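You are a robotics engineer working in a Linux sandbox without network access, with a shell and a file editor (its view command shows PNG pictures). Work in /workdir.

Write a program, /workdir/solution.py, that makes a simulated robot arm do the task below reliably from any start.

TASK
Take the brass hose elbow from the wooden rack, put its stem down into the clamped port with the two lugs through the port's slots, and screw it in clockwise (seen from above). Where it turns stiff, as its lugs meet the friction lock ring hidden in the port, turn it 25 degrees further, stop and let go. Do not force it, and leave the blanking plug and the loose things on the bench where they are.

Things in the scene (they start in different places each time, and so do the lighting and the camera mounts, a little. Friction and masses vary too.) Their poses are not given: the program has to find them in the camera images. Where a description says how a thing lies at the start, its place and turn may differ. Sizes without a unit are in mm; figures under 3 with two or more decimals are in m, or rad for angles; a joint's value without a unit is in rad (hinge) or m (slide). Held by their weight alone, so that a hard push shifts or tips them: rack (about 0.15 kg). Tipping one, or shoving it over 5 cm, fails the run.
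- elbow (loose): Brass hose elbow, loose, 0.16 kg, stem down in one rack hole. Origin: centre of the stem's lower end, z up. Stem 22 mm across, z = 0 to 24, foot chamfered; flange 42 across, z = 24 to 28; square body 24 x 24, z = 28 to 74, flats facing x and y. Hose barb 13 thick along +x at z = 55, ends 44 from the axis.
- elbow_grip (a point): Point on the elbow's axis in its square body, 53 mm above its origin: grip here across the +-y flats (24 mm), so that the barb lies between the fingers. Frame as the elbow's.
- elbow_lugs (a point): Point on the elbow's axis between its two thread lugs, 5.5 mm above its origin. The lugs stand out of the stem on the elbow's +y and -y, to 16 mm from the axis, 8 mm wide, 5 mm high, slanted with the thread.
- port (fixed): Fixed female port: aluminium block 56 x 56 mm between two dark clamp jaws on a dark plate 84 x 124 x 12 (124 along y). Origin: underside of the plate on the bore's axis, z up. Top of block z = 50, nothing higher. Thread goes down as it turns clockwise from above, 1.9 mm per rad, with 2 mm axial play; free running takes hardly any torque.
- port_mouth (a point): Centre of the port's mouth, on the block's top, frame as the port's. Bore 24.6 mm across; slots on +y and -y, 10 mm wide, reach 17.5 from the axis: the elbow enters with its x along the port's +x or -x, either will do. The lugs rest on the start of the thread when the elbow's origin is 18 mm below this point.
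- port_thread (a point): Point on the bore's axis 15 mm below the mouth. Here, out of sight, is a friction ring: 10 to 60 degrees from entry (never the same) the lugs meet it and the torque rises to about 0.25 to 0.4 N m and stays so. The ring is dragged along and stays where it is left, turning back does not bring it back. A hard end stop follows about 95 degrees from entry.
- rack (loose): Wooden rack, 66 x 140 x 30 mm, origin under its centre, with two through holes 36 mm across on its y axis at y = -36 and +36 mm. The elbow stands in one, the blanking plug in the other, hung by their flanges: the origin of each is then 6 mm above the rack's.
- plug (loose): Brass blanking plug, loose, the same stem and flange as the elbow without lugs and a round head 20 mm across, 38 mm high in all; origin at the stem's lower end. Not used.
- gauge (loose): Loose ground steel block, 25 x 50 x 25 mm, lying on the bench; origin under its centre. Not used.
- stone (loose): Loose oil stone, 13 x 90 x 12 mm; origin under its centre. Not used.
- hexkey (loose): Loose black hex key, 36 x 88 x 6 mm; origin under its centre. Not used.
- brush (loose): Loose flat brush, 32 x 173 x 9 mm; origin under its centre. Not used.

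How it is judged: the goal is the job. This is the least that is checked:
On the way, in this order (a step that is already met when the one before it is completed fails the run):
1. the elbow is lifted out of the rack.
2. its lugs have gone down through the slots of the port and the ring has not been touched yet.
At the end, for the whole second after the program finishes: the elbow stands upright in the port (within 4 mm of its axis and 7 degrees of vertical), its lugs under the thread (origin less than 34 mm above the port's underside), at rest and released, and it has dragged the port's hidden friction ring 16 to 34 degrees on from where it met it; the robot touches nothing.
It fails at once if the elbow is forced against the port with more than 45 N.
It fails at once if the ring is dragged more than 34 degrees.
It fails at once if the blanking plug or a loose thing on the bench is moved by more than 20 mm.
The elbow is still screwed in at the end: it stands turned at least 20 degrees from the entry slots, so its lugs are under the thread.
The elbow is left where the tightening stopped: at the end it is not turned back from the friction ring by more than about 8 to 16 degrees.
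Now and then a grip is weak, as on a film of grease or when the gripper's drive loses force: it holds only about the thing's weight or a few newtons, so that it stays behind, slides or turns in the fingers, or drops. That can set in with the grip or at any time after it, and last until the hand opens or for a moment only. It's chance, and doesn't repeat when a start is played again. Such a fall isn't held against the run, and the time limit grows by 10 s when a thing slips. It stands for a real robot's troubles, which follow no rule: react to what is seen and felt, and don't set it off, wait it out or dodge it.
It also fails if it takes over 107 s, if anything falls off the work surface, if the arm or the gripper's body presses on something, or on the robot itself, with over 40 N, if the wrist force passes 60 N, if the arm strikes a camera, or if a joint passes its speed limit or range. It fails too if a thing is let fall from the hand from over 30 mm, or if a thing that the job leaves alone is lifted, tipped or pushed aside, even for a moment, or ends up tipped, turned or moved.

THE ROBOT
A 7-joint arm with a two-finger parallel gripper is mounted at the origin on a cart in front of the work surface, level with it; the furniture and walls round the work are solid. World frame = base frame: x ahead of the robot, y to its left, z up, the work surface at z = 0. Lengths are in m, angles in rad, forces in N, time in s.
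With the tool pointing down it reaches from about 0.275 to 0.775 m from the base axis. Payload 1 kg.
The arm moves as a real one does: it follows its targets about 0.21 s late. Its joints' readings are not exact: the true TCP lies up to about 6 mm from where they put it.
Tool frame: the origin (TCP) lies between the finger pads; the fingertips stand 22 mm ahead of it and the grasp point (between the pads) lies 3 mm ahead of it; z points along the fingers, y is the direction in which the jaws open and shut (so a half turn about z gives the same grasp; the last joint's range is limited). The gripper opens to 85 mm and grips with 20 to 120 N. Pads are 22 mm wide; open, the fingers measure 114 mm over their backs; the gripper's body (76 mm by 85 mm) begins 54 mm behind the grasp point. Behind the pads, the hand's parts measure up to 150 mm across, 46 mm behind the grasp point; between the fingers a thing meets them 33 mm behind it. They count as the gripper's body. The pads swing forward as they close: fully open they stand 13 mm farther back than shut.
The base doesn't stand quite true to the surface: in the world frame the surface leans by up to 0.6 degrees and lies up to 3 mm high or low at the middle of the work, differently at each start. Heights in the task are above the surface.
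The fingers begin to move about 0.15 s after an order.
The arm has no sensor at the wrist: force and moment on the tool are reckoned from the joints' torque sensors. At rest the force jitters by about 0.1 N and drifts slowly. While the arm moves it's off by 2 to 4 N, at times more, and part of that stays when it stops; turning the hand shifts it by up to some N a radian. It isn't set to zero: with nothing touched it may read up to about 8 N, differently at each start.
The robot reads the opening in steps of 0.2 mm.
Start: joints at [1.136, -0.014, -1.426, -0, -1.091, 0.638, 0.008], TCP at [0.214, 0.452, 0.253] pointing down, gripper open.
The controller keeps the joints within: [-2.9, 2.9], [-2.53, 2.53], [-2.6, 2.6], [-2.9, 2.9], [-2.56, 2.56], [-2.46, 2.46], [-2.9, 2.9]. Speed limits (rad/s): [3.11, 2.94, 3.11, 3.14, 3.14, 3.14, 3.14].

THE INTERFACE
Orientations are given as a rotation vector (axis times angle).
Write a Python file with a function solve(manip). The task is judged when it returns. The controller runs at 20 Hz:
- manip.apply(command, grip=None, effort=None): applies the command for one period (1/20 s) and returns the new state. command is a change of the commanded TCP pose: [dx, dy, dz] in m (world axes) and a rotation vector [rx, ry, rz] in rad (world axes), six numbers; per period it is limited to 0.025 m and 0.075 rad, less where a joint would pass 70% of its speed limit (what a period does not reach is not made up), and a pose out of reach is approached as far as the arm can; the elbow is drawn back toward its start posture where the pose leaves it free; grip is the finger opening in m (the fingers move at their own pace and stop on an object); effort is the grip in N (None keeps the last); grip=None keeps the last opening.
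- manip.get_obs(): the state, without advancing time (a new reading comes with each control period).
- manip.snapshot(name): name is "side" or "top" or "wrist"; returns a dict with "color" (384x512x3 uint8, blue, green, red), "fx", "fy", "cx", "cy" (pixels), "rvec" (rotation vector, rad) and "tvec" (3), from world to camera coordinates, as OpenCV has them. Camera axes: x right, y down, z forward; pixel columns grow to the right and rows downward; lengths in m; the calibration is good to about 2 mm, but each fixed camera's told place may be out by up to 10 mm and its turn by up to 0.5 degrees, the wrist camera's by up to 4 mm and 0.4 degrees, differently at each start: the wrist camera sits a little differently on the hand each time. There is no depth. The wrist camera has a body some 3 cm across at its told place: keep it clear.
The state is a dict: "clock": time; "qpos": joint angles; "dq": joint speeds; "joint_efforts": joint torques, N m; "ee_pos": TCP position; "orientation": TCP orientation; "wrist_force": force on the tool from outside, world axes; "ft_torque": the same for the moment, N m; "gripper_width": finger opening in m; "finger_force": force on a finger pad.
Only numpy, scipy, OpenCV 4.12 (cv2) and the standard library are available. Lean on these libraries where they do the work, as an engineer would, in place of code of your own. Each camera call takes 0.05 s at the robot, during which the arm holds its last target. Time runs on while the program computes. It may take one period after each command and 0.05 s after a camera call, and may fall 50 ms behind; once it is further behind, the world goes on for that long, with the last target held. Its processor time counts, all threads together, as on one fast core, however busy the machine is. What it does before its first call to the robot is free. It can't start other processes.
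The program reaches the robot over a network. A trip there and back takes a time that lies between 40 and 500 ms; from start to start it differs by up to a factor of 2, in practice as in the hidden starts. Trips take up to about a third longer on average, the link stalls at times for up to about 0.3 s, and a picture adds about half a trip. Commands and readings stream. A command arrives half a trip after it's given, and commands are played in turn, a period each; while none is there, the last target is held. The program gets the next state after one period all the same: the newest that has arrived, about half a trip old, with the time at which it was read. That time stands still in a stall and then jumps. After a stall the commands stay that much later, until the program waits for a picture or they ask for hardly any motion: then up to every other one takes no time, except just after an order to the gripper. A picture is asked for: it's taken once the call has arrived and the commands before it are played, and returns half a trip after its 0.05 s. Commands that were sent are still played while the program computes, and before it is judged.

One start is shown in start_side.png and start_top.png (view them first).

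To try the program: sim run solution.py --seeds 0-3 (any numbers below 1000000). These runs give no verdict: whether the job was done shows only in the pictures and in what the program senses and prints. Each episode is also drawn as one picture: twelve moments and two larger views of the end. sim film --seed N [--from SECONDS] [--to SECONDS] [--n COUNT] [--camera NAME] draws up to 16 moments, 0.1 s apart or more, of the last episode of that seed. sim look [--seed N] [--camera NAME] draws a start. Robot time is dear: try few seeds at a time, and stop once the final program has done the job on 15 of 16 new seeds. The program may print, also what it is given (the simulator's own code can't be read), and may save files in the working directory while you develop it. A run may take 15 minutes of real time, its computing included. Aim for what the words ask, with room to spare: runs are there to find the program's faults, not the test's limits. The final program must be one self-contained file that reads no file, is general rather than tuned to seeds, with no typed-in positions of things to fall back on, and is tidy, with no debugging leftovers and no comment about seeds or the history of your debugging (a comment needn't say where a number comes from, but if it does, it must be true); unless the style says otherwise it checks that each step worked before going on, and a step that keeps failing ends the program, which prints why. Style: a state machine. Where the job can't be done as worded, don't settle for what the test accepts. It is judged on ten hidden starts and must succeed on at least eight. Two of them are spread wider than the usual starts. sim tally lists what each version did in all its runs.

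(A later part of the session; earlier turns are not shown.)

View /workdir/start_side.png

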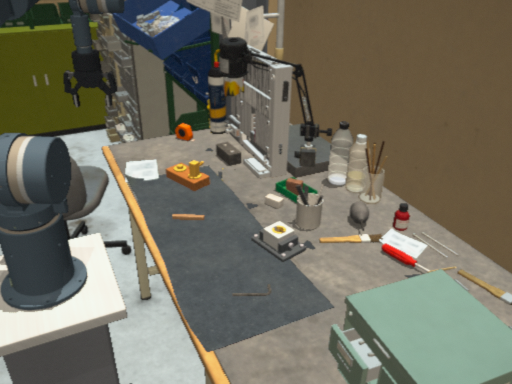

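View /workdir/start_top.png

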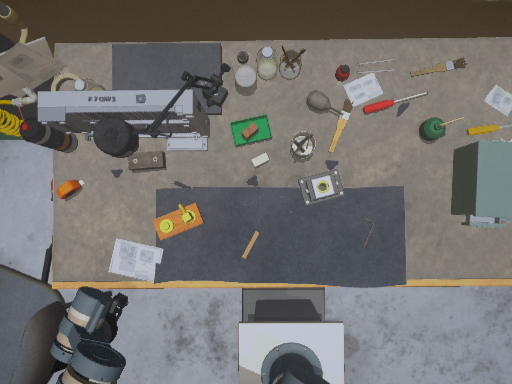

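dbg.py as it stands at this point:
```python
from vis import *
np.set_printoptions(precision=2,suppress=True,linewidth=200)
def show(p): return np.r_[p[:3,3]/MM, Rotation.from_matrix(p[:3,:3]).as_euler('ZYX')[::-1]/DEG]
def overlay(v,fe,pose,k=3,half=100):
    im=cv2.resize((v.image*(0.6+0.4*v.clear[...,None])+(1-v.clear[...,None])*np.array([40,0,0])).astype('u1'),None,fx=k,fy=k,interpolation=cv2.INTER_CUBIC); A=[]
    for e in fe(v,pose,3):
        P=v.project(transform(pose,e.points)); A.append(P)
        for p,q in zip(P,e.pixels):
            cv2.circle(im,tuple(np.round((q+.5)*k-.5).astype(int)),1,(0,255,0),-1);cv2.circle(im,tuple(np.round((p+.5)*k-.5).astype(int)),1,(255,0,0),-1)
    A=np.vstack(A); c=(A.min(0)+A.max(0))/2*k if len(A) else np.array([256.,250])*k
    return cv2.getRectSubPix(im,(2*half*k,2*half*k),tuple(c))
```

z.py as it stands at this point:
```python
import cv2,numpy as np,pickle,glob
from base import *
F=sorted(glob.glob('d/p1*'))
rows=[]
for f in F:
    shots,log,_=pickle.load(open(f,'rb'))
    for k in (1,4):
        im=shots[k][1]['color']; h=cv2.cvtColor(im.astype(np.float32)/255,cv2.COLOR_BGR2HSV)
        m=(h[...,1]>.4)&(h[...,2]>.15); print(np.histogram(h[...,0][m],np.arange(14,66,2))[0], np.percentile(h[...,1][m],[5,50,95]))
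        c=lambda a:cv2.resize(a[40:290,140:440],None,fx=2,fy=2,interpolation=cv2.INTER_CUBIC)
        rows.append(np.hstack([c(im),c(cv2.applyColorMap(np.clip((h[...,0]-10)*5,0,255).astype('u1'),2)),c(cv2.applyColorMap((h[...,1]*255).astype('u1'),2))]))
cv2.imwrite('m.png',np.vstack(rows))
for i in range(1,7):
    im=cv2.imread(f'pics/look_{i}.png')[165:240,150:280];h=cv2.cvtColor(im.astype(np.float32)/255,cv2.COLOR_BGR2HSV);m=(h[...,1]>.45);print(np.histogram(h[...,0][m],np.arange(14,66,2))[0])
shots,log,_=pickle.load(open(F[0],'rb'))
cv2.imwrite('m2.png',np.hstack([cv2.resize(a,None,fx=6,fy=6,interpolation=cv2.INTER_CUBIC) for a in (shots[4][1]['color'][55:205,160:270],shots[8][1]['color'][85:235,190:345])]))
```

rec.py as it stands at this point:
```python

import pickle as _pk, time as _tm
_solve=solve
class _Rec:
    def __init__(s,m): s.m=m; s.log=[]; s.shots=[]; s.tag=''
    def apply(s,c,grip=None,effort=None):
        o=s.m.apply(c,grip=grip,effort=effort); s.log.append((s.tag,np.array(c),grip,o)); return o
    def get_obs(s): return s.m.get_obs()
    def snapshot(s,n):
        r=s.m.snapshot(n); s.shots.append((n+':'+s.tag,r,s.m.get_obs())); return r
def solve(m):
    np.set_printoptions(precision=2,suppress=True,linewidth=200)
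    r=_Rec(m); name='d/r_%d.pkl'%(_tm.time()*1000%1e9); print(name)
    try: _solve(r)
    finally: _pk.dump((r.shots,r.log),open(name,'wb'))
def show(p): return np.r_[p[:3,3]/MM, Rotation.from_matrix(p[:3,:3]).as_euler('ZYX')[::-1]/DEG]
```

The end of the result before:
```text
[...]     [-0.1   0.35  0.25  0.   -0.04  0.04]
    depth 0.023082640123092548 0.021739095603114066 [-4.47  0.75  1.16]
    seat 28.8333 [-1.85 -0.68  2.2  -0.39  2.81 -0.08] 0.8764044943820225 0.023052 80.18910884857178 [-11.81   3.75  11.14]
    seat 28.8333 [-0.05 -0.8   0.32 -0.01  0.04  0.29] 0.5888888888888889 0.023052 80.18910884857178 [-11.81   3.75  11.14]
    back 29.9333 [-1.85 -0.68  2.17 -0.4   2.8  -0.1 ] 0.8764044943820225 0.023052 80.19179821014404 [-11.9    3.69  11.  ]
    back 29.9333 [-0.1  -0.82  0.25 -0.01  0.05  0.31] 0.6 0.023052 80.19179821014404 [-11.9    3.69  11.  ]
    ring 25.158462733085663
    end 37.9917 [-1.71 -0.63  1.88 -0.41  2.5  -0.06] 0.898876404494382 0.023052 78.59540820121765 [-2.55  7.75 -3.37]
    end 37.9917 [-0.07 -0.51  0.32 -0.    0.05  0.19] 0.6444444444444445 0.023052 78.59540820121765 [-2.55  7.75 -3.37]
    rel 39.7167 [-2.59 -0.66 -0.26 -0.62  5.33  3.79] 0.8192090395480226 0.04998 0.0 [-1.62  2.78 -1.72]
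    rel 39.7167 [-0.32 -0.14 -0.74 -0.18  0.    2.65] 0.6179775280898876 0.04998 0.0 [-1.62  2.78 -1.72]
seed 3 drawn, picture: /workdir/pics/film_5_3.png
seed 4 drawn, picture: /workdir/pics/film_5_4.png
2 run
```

```bash
cd /workdir; sed -i "s|name='d/r_%d.pkl'%(_tm.time()\*1000%1e9)|name='d/r_%d_%04d.pkl'%(_tm.time()%1e6,abs(m.get_obs()['wrist_force'][0])*1000)|" rec.py; ls -la d; cat > z.py <<'E'
from dbg import *
import pickle,sys
shots,log=pickle.load(open('d/r_216806112.pkl','rb'))
I=[s['color'] for t,s,o in shots[6:]]; I+= [I[0]*0]*12
cv2.imwrite('m.png',np.vstack([np.hstack(I[i:i+4]) for i in (0,4,8)]))
cv2.imwrite('m2.png',np.hstack([cv2.resize(I[k][130:,170:400],None,fx=4,fy=4,interpolation=cv2.INTER_CUBIC) for k in (3,5)]))
c=np.zeros(6)
for i,(t,cmd,g,o) in enumerate(log):
    if t: 
        c+=cmd
        if i%3==0: print(t,'%.2f'%o['clock'],np.r_[c[2]/MM,c[5]/DEG],o['ee_pos']/MM,'%.1f'%(yaw_of(turn(*o['orientation']))/DEG),o['wrist_force'],o['ft_torque'],o['gripper_width'],round(o['finger_force']))
E
python3 z.py
```

View /workdir/m.png

View /workdir/m2.png

View /workdir/pics/film_5_3.png

```text
total 23216
drwxr-xr-x 2 agent agent     4096 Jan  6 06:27 .
drwxr-xr-x 4 agent agent     4096 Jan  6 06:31 ..
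-rw-r--r-- 1 agent agent  1770932 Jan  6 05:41 p0_1799214118608.pkl
-rw-r--r-- 1 agent agent  5762326 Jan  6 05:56 p1_1799214993957.pkl
-rw-r--r-- 1 agent agent  5785138 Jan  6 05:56 p1_1799214995160.pkl
-rw-r--r-- 1 agent agent 10437253 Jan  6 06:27 r_216806112.pkl
ins 20.32 [-0.5  0. ] [441.06   3.55 112.43] -18.9 [-3.93  2.89 -2.48] [ 0.46  0.56 -0.23] 0.023052 79
ins 20.48 [-1.25 -0.  ] [441.14   3.44 112.42] -18.9 [-3.73  3.2  -2.41] [ 0.51  0.54 -0.24] 0.023052 79
ins 20.62 [-2. -0.] [441.29   3.28 112.44] -18.9 [-3.87  2.84 -2.35] [ 0.47  0.56 -0.22] 0.023052 79
ins 20.77 [-2.16 -0.  ] [441.38   3.27 112.2 ] -18.9 [-4.09  2.82 -2.48] [ 0.46  0.59 -0.22] 0.023052 79
ins 20.93 [-2.8 -0. ] [441.15   3.28 111.59] -18.9 [-4.23  2.66 -2.17] [ 0.43  0.62 -0.22] 0.023052 79
ins 21.08 [-3.34 -0.  ] [441.06   3.27 110.82] -18.9 [-5.14  2.78 -2.01] [ 0.44  0.77 -0.24] 0.023052 79
ins 21.23 [-4.02 -0.  ] [441.17   3.27 110.41] -18.9 [-5.04  2.54 -1.69] [ 0.4   0.78 -0.22] 0.023052 79
ins 21.38 [-4.46 -0.  ] [441.23   3.27 109.93] -18.9 [-5.11  2.62 -1.95] [ 0.41  0.77 -0.23] 0.023052 79
ins 21.51 [-5.01 -0.  ] [441.24   3.27 109.45] -18.9 [-4.95  2.96 -1.97] [ 0.45  0.74 -0.24] 0.023052 79
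ins 21.63 [-5.54 -0.  ] [441.22   3.28 108.91] -18.9 [-4.95  3.2  -1.72] [ 0.5   0.76 -0.26] 0.023052 79
ins 21.80 [-6.08 -0.  ] [441.23   3.27 108.36] -18.9 [-4.55  3.14 -1.08] [ 0.47  0.73 -0.25] 0.023052 79
ins 21.98 [-6.63 -0.  ] [441.24   3.56 107.79] -18.8 [-4.41  2.98 -1.21] [ 0.46  0.7  -0.24] 0.023052 79
ins 22.12 [-7.11 -0.  ] [441.24   3.66 107.27] -18.8 [-4.04  3.01 -1.44] [ 0.47  0.64 -0.23] 0.023052 79
ins 22.27 [-7.66 -0.  ] [441.24   3.67 106.73] -18.8 [-3.8   3.32 -1.46] [ 0.51  0.59 -0.25] 0.023052 79
ins 22.43 [-8.24 -0.  ] [441.23   3.67 106.13] -18.8 [-3.7   3.48 -1.54] [ 0.53  0.59 -0.25] 0.023052 79
ins 22.58 [-8.77 -0.  ] [441.23   3.67 105.63] -18.8 [-3.83  3.04 -1.63] [ 0.48  0.59 -0.23] 0.023052 79
ins 22.73 [-9.25 -0.  ] [441.24   3.67 105.1 ] -18.8 [-3.61  3.02 -1.89] [ 0.48  0.54 -0.23] 0.023052 79
ins 22.86 [-9.78 -0.  ] [441.23   3.67 104.61] -18.8 [-3.69  2.79 -2.27] [ 0.44  0.54 -0.22] 0.023052 79
ins 23.02 [-10.41  -0.  ] [441.23   3.67 104.  ] -18.8 [-3.18  2.79 -1.98] [ 0.43  0.48 -0.21] 0.023052 79
ins 23.18 [-10.92  -0.  ] [441.23   3.67 103.5 ] -18.8 [-3.53  2.48 -1.81] [ 0.39  0.54 -0.2 ] 0.023052 79
ins 23.32 [-11.4  -0. ] [441.23   3.67 102.98] -18.8 [-4.    2.35 -1.38] [ 0.35  0.63 -0.19] 0.023052 79
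ins 23.47 [-11.96  -0.  ] [441.23   3.67 102.43] -18.8 [-3.94  2.18 -1.47] [ 0.34  0.61 -0.19] 0.023052 79
ins 23.62 [-12.43  -0.  ] [441.22   3.67 101.88] -18.8 [-3.73  2.14 -1.9 ] [ 0.34  0.56 -0.18] 0.023052 79
ins 23.76 [-13.01  -0.  ] [441.23   3.67 101.44] -18.8 [-4.13  1.87 -1.94] [ 0.3   0.62 -0.18] 0.023052 79
ins 23.91 [-13.46  -0.  ] [441.2    3.67 100.92] -18.8 [-4.37  2.2  -1.63] [ 0.35  0.68 -0.19] 0.023052 79
ins 24.07 [-14.09  -0.  ] [441.15   3.67 100.32] -18.8 [-4.72  2.02 -1.52] [ 0.33  0.73 -0.18] 0.023052 79
ins 24.21 [-14.48  -0.  ] [441.17   3.67  99.93] -18.8 [-5.    1.86 -0.07] [ 0.3   0.79 -0.17] 0.023052 79
ins 24.37 [-14.89  -0.  ] [441.2    3.68  99.53] -18.8 [-5.51  2.51  1.33] [ 0.37  0.89 -0.19] 0.023052 79
ins 24.53 [-15.52  -0.  ] [440.81   3.67  98.46] -18.8 [-5.15  2.38 -2.25] [ 0.42  0.82 -0.19] 0.023052 79
ins 24.68 [-16.27  -0.  ] [440.83   3.67  98.07] -18.8 [-5.24  2.78 -1.89] [ 0.47  0.86 -0.2 ] 0.023052 79
ins 24.82 [-16.66  -0.  ] [440.87   3.68  97.8 ] -18.8 [-5.57  2.85 -1.97] [ 0.5   0.93 -0.2 ] 0.023052 79
ins 24.98 [-16.97  -0.  ] [440.88   3.68  97.17] -18.8 [-6.38  3.05 -1.93] [ 0.55  1.08 -0.21] 0.023052 79
ins 25.12 [-17.72  -0.  ] [440.88   3.67  96.55] -18.8 [-6.25  3.17 -1.95] [ 0.56  1.07 -0.2 ] 0.023052 79
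ins 25.26 [-18.4  -0. ] [440.88   3.67  96.06] -18.8 [-6.88  3.31 -1.95] [ 0.58  1.18 -0.2 ] 0.023052 79
ins 25.42 [-18.71  -0.  ] [440.91   3.68  95.67] -18.8 [-7.2   3.19 -2.14] [ 0.58  1.26 -0.19] 0.023052 79
ins 25.58 [-19.3  -0. ] [440.97   3.68  95.02] -18.8 [-7.2   3.48 -2.14] [ 0.63  1.27 -0.19] 0.023052 79
ins 25.73 [-20.04  -0.  ] [441.01   3.68  94.35] -18.8 [-6.64  3.53 -2.17] [ 0.65  1.18 -0.18] 0.023052 79
ins 25.88 [-20.52  -0.  ] [441.05   3.68  93.94] -18.8 [-6.77  3.58 -1.52] [ 0.64  1.23 -0.18] 0.023052 79
ins 26.03 [-20.97  -0.  ] [441.08   3.69  93.39] -18.8 [-7.12  4.15 -1.56] [ 0.74  1.31 -0.21] 0.023052 79
ins 26.18 [-21.38  -0.  ] [441.11   3.69  92.77] -18.8 [-6.65  4.18 -1.24] [ 0.75  1.23 -0.19] 0.023052 79
ins 26.32 [-22.13  -0.  ] [441.14   3.68  92.19] -18.8 [-6.74  3.89 -2.15] [ 0.7   1.21 -0.18] 0.023052 79
ins 26.48 [-22.58  -0.  ] [441.14   3.69  91.79] -18.8 [-7.49  4.13 -1.76] [ 0.75  1.33 -0.19] 0.023052 79
ins 26.63 [-23.11  -0.  ] [441.13   3.69  91.26] -18.8 [-7.74  4.09 -1.45] [ 0.75  1.39 -0.18] 0.023052 79
ins 26.77 [-23.69  -0.  ] [441.14   3.69  90.73] -18.8 [-8.48  4.46  0.55] [ 0.79  1.53 -0.19] 0.023052 79
ins 26.93 [-24.07  -0.  ] [441.16   3.69  90.34] -18.8 [-9.04  4.85  1.9 ] [ 0.84  1.63 -0.21] 0.023052 79
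ins 27.03 [-24.46  -0.  ] [441.08   3.7   89.95] -18.8 [-9.02  5.24 -1.33] [ 0.95  1.64 -0.25] 0.023052 79
ins 27.20 [-25.11  -0.  ] [440.96   3.69  88.96] -18.8 [-7.95  4.8  -1.07] [ 0.86  1.5  -0.25] 0.023052 79
ins 27.37 [-25.86  -0.  ] [440.99   3.69  88.58] -18.8 [-8.16  5.07 -0.56] [ 0.88  1.57 -0.27] 0.023052 79
ins 27.51 [-26.2  -0. ] [441.06   3.68  88.17] -18.8 [-7.88  4.59 -1.93] [ 0.79  1.51 -0.29] 0.023052 79
ins 27.68 [-26.74  -0.  ] [441.09   3.69  87.6 ] -18.8 [-8.1   4.49 -0.81] [ 0.81  1.58 -0.27] 0.023052 79
ins 27.82 [-27.31  -0.  ] [441.1    3.69  87.03] -18.8 [-8.15  4.16 -1.29] [ 0.76  1.55 -0.26] 0.023052 79
ins 27.98 [-27.93  -0.  ] [441.14   3.69  86.48] -18.8 [-8.48  4.11 -1.12] [ 0.74  1.61 -0.26] 0.023052 79
ins 28.12 [-28.08  -0.  ] [441.17   3.69  86.02] -18.8 [-8.9   3.92 -0.61] [ 0.69  1.65 -0.26] 0.023052 79
ins 28.27 [-28.08  -0.  ] [441.21   3.69  85.94] -18.8 [-10.     3.93   4.71] [ 0.64  1.9  -0.26] 0.023052 79
ins 28.94 [-27.91  -0.  ] [441.26   3.69  85.88] -18.8 [-11.85   3.7   11.15] [ 0.57  2.32 -0.28] 0.023052 80
ins 29.10 [-26.56  -0.  ] [441.26   3.69  85.88] -18.8 [-11.81   3.83  11.18] [ 0.58  2.32 -0.28] 0.023052 80
ins 29.24 [-26.38  -0.  ] [441.27   3.69  85.88] -18.8 [-11.79   3.77  11.09] [ 0.58  2.31 -0.28] 0.023052 80
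ins 29.39 [-26.38  -0.  ] [441.26   3.69  85.88] -18.8 [-11.83   3.82  11.1 ] [ 0.58  2.32 -0.28] 0.023052 80
turn 29.98 [-26.39  -0.4 ] [441.26   3.69  85.88] -18.8 [-11.94   3.75  10.97] [ 0.57  2.31 -0.28] 0.023052 80
turn 30.15 [-26.43  -1.6 ] [441.26   3.69  85.88] -18.8 [-11.89   3.82  11.01] [ 0.58  2.32 -0.28] 0.023052 80
turn 30.29 [-26.47  -2.8 ] [441.26   3.69  85.88] -18.8 [-11.88   3.8   11.  ] [ 0.57  2.32 -0.28] 0.023052 80
turn 30.44 [-26.51  -4.  ] [441.31   3.69  85.89] -19.3 [-9.61  4.01  8.78] [ 0.6   1.83 -0.26] 0.023052 80
turn 30.55 [-26.55  -5.2 ] [441.36   3.69  85.89] -19.9 [-8.48  4.87  7.16] [ 0.74  1.51 -0.29] 0.023052 80
turn 30.74 [-26.59  -6.4 ] [441.57   3.7   85.9 ] -21.3 [-7.31  5.77  5.05] [ 0.93  1.3  -0.28] 0.023052 80
turn 30.90 [-26.63  -7.6 ] [441.67   3.78  85.9 ] -22.5 [-7.39  5.11  2.94] [ 0.84  1.25 -0.22] 0.023052 80
turn 31.04 [-26.67  -8.8 ] [441.72   3.87  85.89] -23.6 [-7.51  4.98  1.3 ] [ 0.85  1.2  -0.17] 0.023052 79
turn 31.20 [-26.71 -10.  ] [441.71   3.86  85.87] -24.9 [-6.53  4.79 -0.19] [ 0.86  1.06 -0.16] 0.023052 79
turn 31.34 [-26.75 -11.2 ] [441.7    3.87  85.85] -26.1 [-6.56  4.05 -1.2 ] [ 0.74  1.09 -0.13] 0.023052 79
turn 31.49 [-26.79 -12.4 ] [441.69   3.87  85.85] -27.3 [-6.78  3.76 -1.86] [ 0.7   1.14 -0.12] 0.023052 79
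turn 31.65 [-26.83 -13.6 ] [441.69   3.86  85.85] -28.5 [-6.7   3.4  -2.08] [ 0.63  1.12 -0.1 ] 0.023052 79
turn 31.76 [-26.87 -14.8 ] [441.69   3.86  85.84] -29.4 [-6.29  3.6  -2.75] [ 0.66  1.02 -0.12] 0.023052 79
turn 31.90 [-26.91 -16.  ] [441.69   3.86  85.84] -30.5 [-6.06  2.94 -2.7 ] [ 0.56  1.   -0.09] 0.023052 79
turn 32.09 [-26.95 -17.2 ] [441.59   3.84  85.7 ] -32.1 [-5.53  2.   -1.65] [ 0.34  0.85 -0.1 ] 0.023052 79
turn 32.25 [-26.99 -18.4 ] [441.6    3.84  85.71] -33.3 [-5.04  2.02 -3.08] [ 0.35  0.71 -0.1 ] 0.023052 79
turn 32.40 [-27.03 -19.6 ] [441.6    3.84  85.71] -34.5 [-4.52  3.15 -3.8 ] [ 0.51  0.6  -0.16] 0.023052 79
turn 32.52 [-27.07 -20.8 ] [441.6    3.84  85.71] -35.5 [-4.42  3.   -3.84] [ 0.49  0.57 -0.16] 0.023052 79
turn 32.69 [-27.11 -22.  ] [441.6    3.84  85.71] -36.9 [-4.21  3.22 -2.9 ] [ 0.52  0.58 -0.16] 0.023052 79
turn 32.85 [-27.15 -23.2 ] [441.37   3.83  85.48] -38.1 [-4.28  2.94 -1.3 ] [ 0.44  0.61 -0.15] 0.023052 79
turn 33.00 [-27.19 -24.4 ] [441.36   3.83  85.48] -39.3 [-3.55  2.3  -2.09] [ 0.36  0.48 -0.12] 0.023052 79
turn 33.12 [-27.23 -25.6 ] [441.37   3.84  85.48] -40.3 [-3.92  2.32 -2.36] [ 0.37  0.55 -0.12] 0.023052 79
turn 33.28 [-27.27 -26.8 ] [441.36   3.83  85.48] -41.5 [-3.53  2.44 -2.88] [ 0.38  0.49 -0.12] 0.023052 79
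turn 33.44 [-27.31 -28.  ] [441.35   3.83  85.47] -42.8 [-2.55  2.75 -3.08] [ 0.42  0.3  -0.14] 0.023052 79
turn 33.59 [-27.35 -29.2 ] [441.36   3.83  85.48] -44.0 [-2.66  2.14 -2.79] [ 0.32  0.35 -0.1 ] 0.023052 79
turn 33.75 [-27.39 -30.4 ] [441.36   3.83  85.47] -45.3 [-2.85  1.8  -2.77] [ 0.27  0.37 -0.08] 0.023052 79
turn 33.84 [-27.43 -31.6 ] [441.36   3.84  85.47] -46.0 [-2.43  2.11 -2.3 ] [ 0.32  0.36 -0.09] 0.023052 79
turn 33.84 [-27.47 -32.8 ] [441.36   3.84  85.47] -46.0 [-2.43  2.11 -2.3 ] [ 0.32  0.36 -0.09] 0.023052 79
turn 34.19 [-27.51 -34.  ] [441.05   3.83  85.18] -48.6 [-2.45  2.31 -2.09] [ 0.36  0.34 -0.1 ] 0.023052 79
turn 34.35 [-27.55 -35.2 ] [441.05   3.83  85.18] -49.3 [-2.56  2.47 -2.43] [ 0.38  0.34 -0.1 ] 0.023052 79
turn 34.46 [-27.59 -36.4 ] [440.93   3.82  85.16] -49.9 [-3.16  3.06 -3.23] [ 0.47  0.4  -0.11] 0.023052 79
turn 34.62 [-27.63 -37.6 ] [440.88   3.84  85.16] -51.1 [-3.21  3.47 -2.27] [ 0.59  0.48 -0.09] 0.023052 79
turn 34.79 [-27.66 -38.8 ] [440.85   3.85  85.15] -52.4 [-4.12  4.87 -3.25] [ 0.89  0.63 -0.05] 0.023052 79
turn 34.95 [-27.7 -40. ] [440.83   4.    85.14] -53.6 [-4.62  5.23 -3.09] [0.97 0.74 0.01] 0.023052 79
turn 35.10 [-27.74 -41.2 ] [440.83   4.01  85.14] -54.8 [-4.07  6.39 -2.41] [1.23 0.7  0.12] 0.023052 79
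turn 35.25 [-27.78 -42.4 ] [440.83   3.97  85.13] -56.0 [-4.49  7.05 -2.21] [1.39 0.78 0.3 ] 0.023052 79
turn 35.40 [-27.82 -43.6 ] [440.83   3.97  85.14] -57.2 [-4.32  6.61 -2.6 ] [1.31 0.72 0.34] 0.023052 79
turn 35.54 [-27.86 -44.8 ] [440.83   3.97  85.14] -58.4 [-5.06  7.56 -2.94] [1.47 0.82 0.31] 0.023052 79
turn 35.69 [-27.9 -46. ] [440.84   3.97  85.14] -59.6 [-4.64  7.98 -3.12] [1.55 0.73 0.29] 0.023052 79
turn 35.84 [-27.94 -47.2 ] [440.84   3.97  85.14] -60.8 [-4.48  8.35 -2.42] [1.62 0.73 0.29] 0.023052 79
turn 35.97 [-27.98 -48.4 ] [440.85   3.97  85.14] -61.8 [-4.23  8.43 -2.38] [1.66 0.69 0.28] 0.023052 79
turn 36.10 [-28.02 -49.6 ] [440.84   3.97  85.14] -62.8 [-3.23  9.4  -2.66] [1.78 0.52 0.24] 0.023052 79
turn 36.30 [-28.05 -50.4 ] [440.84   3.97  85.14] -64.4 [-3.26  8.73 -2.61] [1.68 0.55 0.26] 0.023052 79
turn 36.44 [-28.05 -50.4 ] [440.85   3.98  85.14] -65.6 [-2.88  8.24 -2.77] [1.6  0.47 0.3 ] 0.023052 79
turn 36.58 [-28.05 -50.4 ] [440.85   4.04  85.14] -66.6 [-3.06  7.41 -2.66] [1.42 0.5  0.29] 0.023052 79
turn 36.73 [-28.05 -50.4 ] [440.85   4.04  85.14] -67.8 [-2.93  7.75 -2.89] [1.49 0.47 0.29] 0.023052 79
turn 36.90 [-28.05 -50.4 ] [440.85   4.04  85.14] -68.8 [-2.75  7.68 -2.69] [1.48 0.46 0.3 ] 0.023052 79
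turn 37.02 [-28.05 -50.4 ] [440.85   4.04  85.14] -69.1 [-2.49  7.75 -2.65] [1.49 0.41 0.29] 0.023052 79
turn 37.19 [-28.05 -50.4 ] [440.86   4.05  85.15] -69.2 [-2.48  7.68 -3.25] [1.49 0.38 0.29] 0.023052 79
turn 37.27 [-28.05 -50.4 ] [440.86   4.05  85.14] -69.2 [-2.62  7.76 -3.16] [1.48 0.4  0.29] 0.023052 79
turn 37.48 [-28.05 -50.4 ] [440.86   4.04  85.14] -69.2 [-2.53  7.8  -3.33] [1.48 0.38 0.29] 0.023052 79
rel 38.08 [-28.05 -50.4 ] [440.86   4.04  85.14] -69.2 [-2.55  7.79 -3.37] [1.48 0.38 0.29] 0.023052 79
rel 38.23 [-28.05 -50.4 ] [440.85   4.04  85.14] -69.2 [-2.58  7.76 -3.21] [1.48 0.38 0.29] 0.023052 79
rel 38.38 [-28.05 -50.4 ] [440.86   4.04  85.14] -69.2 [-2.55  7.76 -3.26] [1.47 0.38 0.29] 0.023052 79
rel 38.52 [-28.05 -50.4 ] [441.05   3.89  85.14] -69.3 [-1.49  2.37 -1.19] [ 0.33  0.17 -0.06] 0.028968 0
rel 38.69 [-28.05 -50.4 ] [441.2    3.57  85.13] -69.3 [-1.66  2.48 -1.33] [ 0.35  0.18 -0.06] 0.049776 0
rel 38.83 [-28.05 -50.4 ] [441.2    3.56  85.14] -69.3 [-1.71  2.55 -1.45] [ 0.35  0.19 -0.07] 0.04998 0
rel 38.99 [-28.05 -50.4 ] [440.83   3.55  84.79] -69.3 [-1.86  2.52 -1.99] [ 0.32  0.18 -0.06] 0.04998 0
rel 39.12 [-28.05 -50.4 ] [440.79   3.55  84.75] -69.3 [-1.56  2.71 -1.65] [ 0.37  0.17 -0.08] 0.04998 0
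rel 39.81 [-26.87 -50.4 ] [441.03   3.55  84.46] -69.3 [-2.03  2.86 -1.79] [ 0.39  0.22 -0.08] 0.04998 0
rel 39.98 [-12.49 -50.4 ] [441.     3.55  84.39] -69.3 [-1.92  3.01 -1.72] [ 0.4   0.22 -0.07] 0.04998 0
rel 40.12 [  9.38 -50.4 ] [441.     3.55  84.4 ] -69.3 [-2.05  2.88 -1.73] [ 0.4   0.22 -0.08] 0.04998 0
rel 40.19 [ 27.51 -50.4 ] [441.     3.56  84.4 ] -69.3 [-2.01  2.87 -1.79] [ 0.4   0.22 -0.08] 0.04998 0
rel 40.42 [ 31.95 -50.4 ] [437.49   3.49  93.6 ] -69.3 [-3.49  2.41 -2.2 ] [ 0.32  0.43 -0.02] 0.04998 0
rel 40.57 [ 31.95 -50.4 ] [441.82   3.57 115.24] -69.3 [-1.24  2.05 -0.7 ] [ 0.28  0.17 -0.05] 0.04998 0
rel 40.71 [ 31.95 -50.4 ] [441.67   3.56 130.77] -69.3 [-2.04  2.01 -1.43] [ 0.25  0.23 -0.03] 0.04998 0
```

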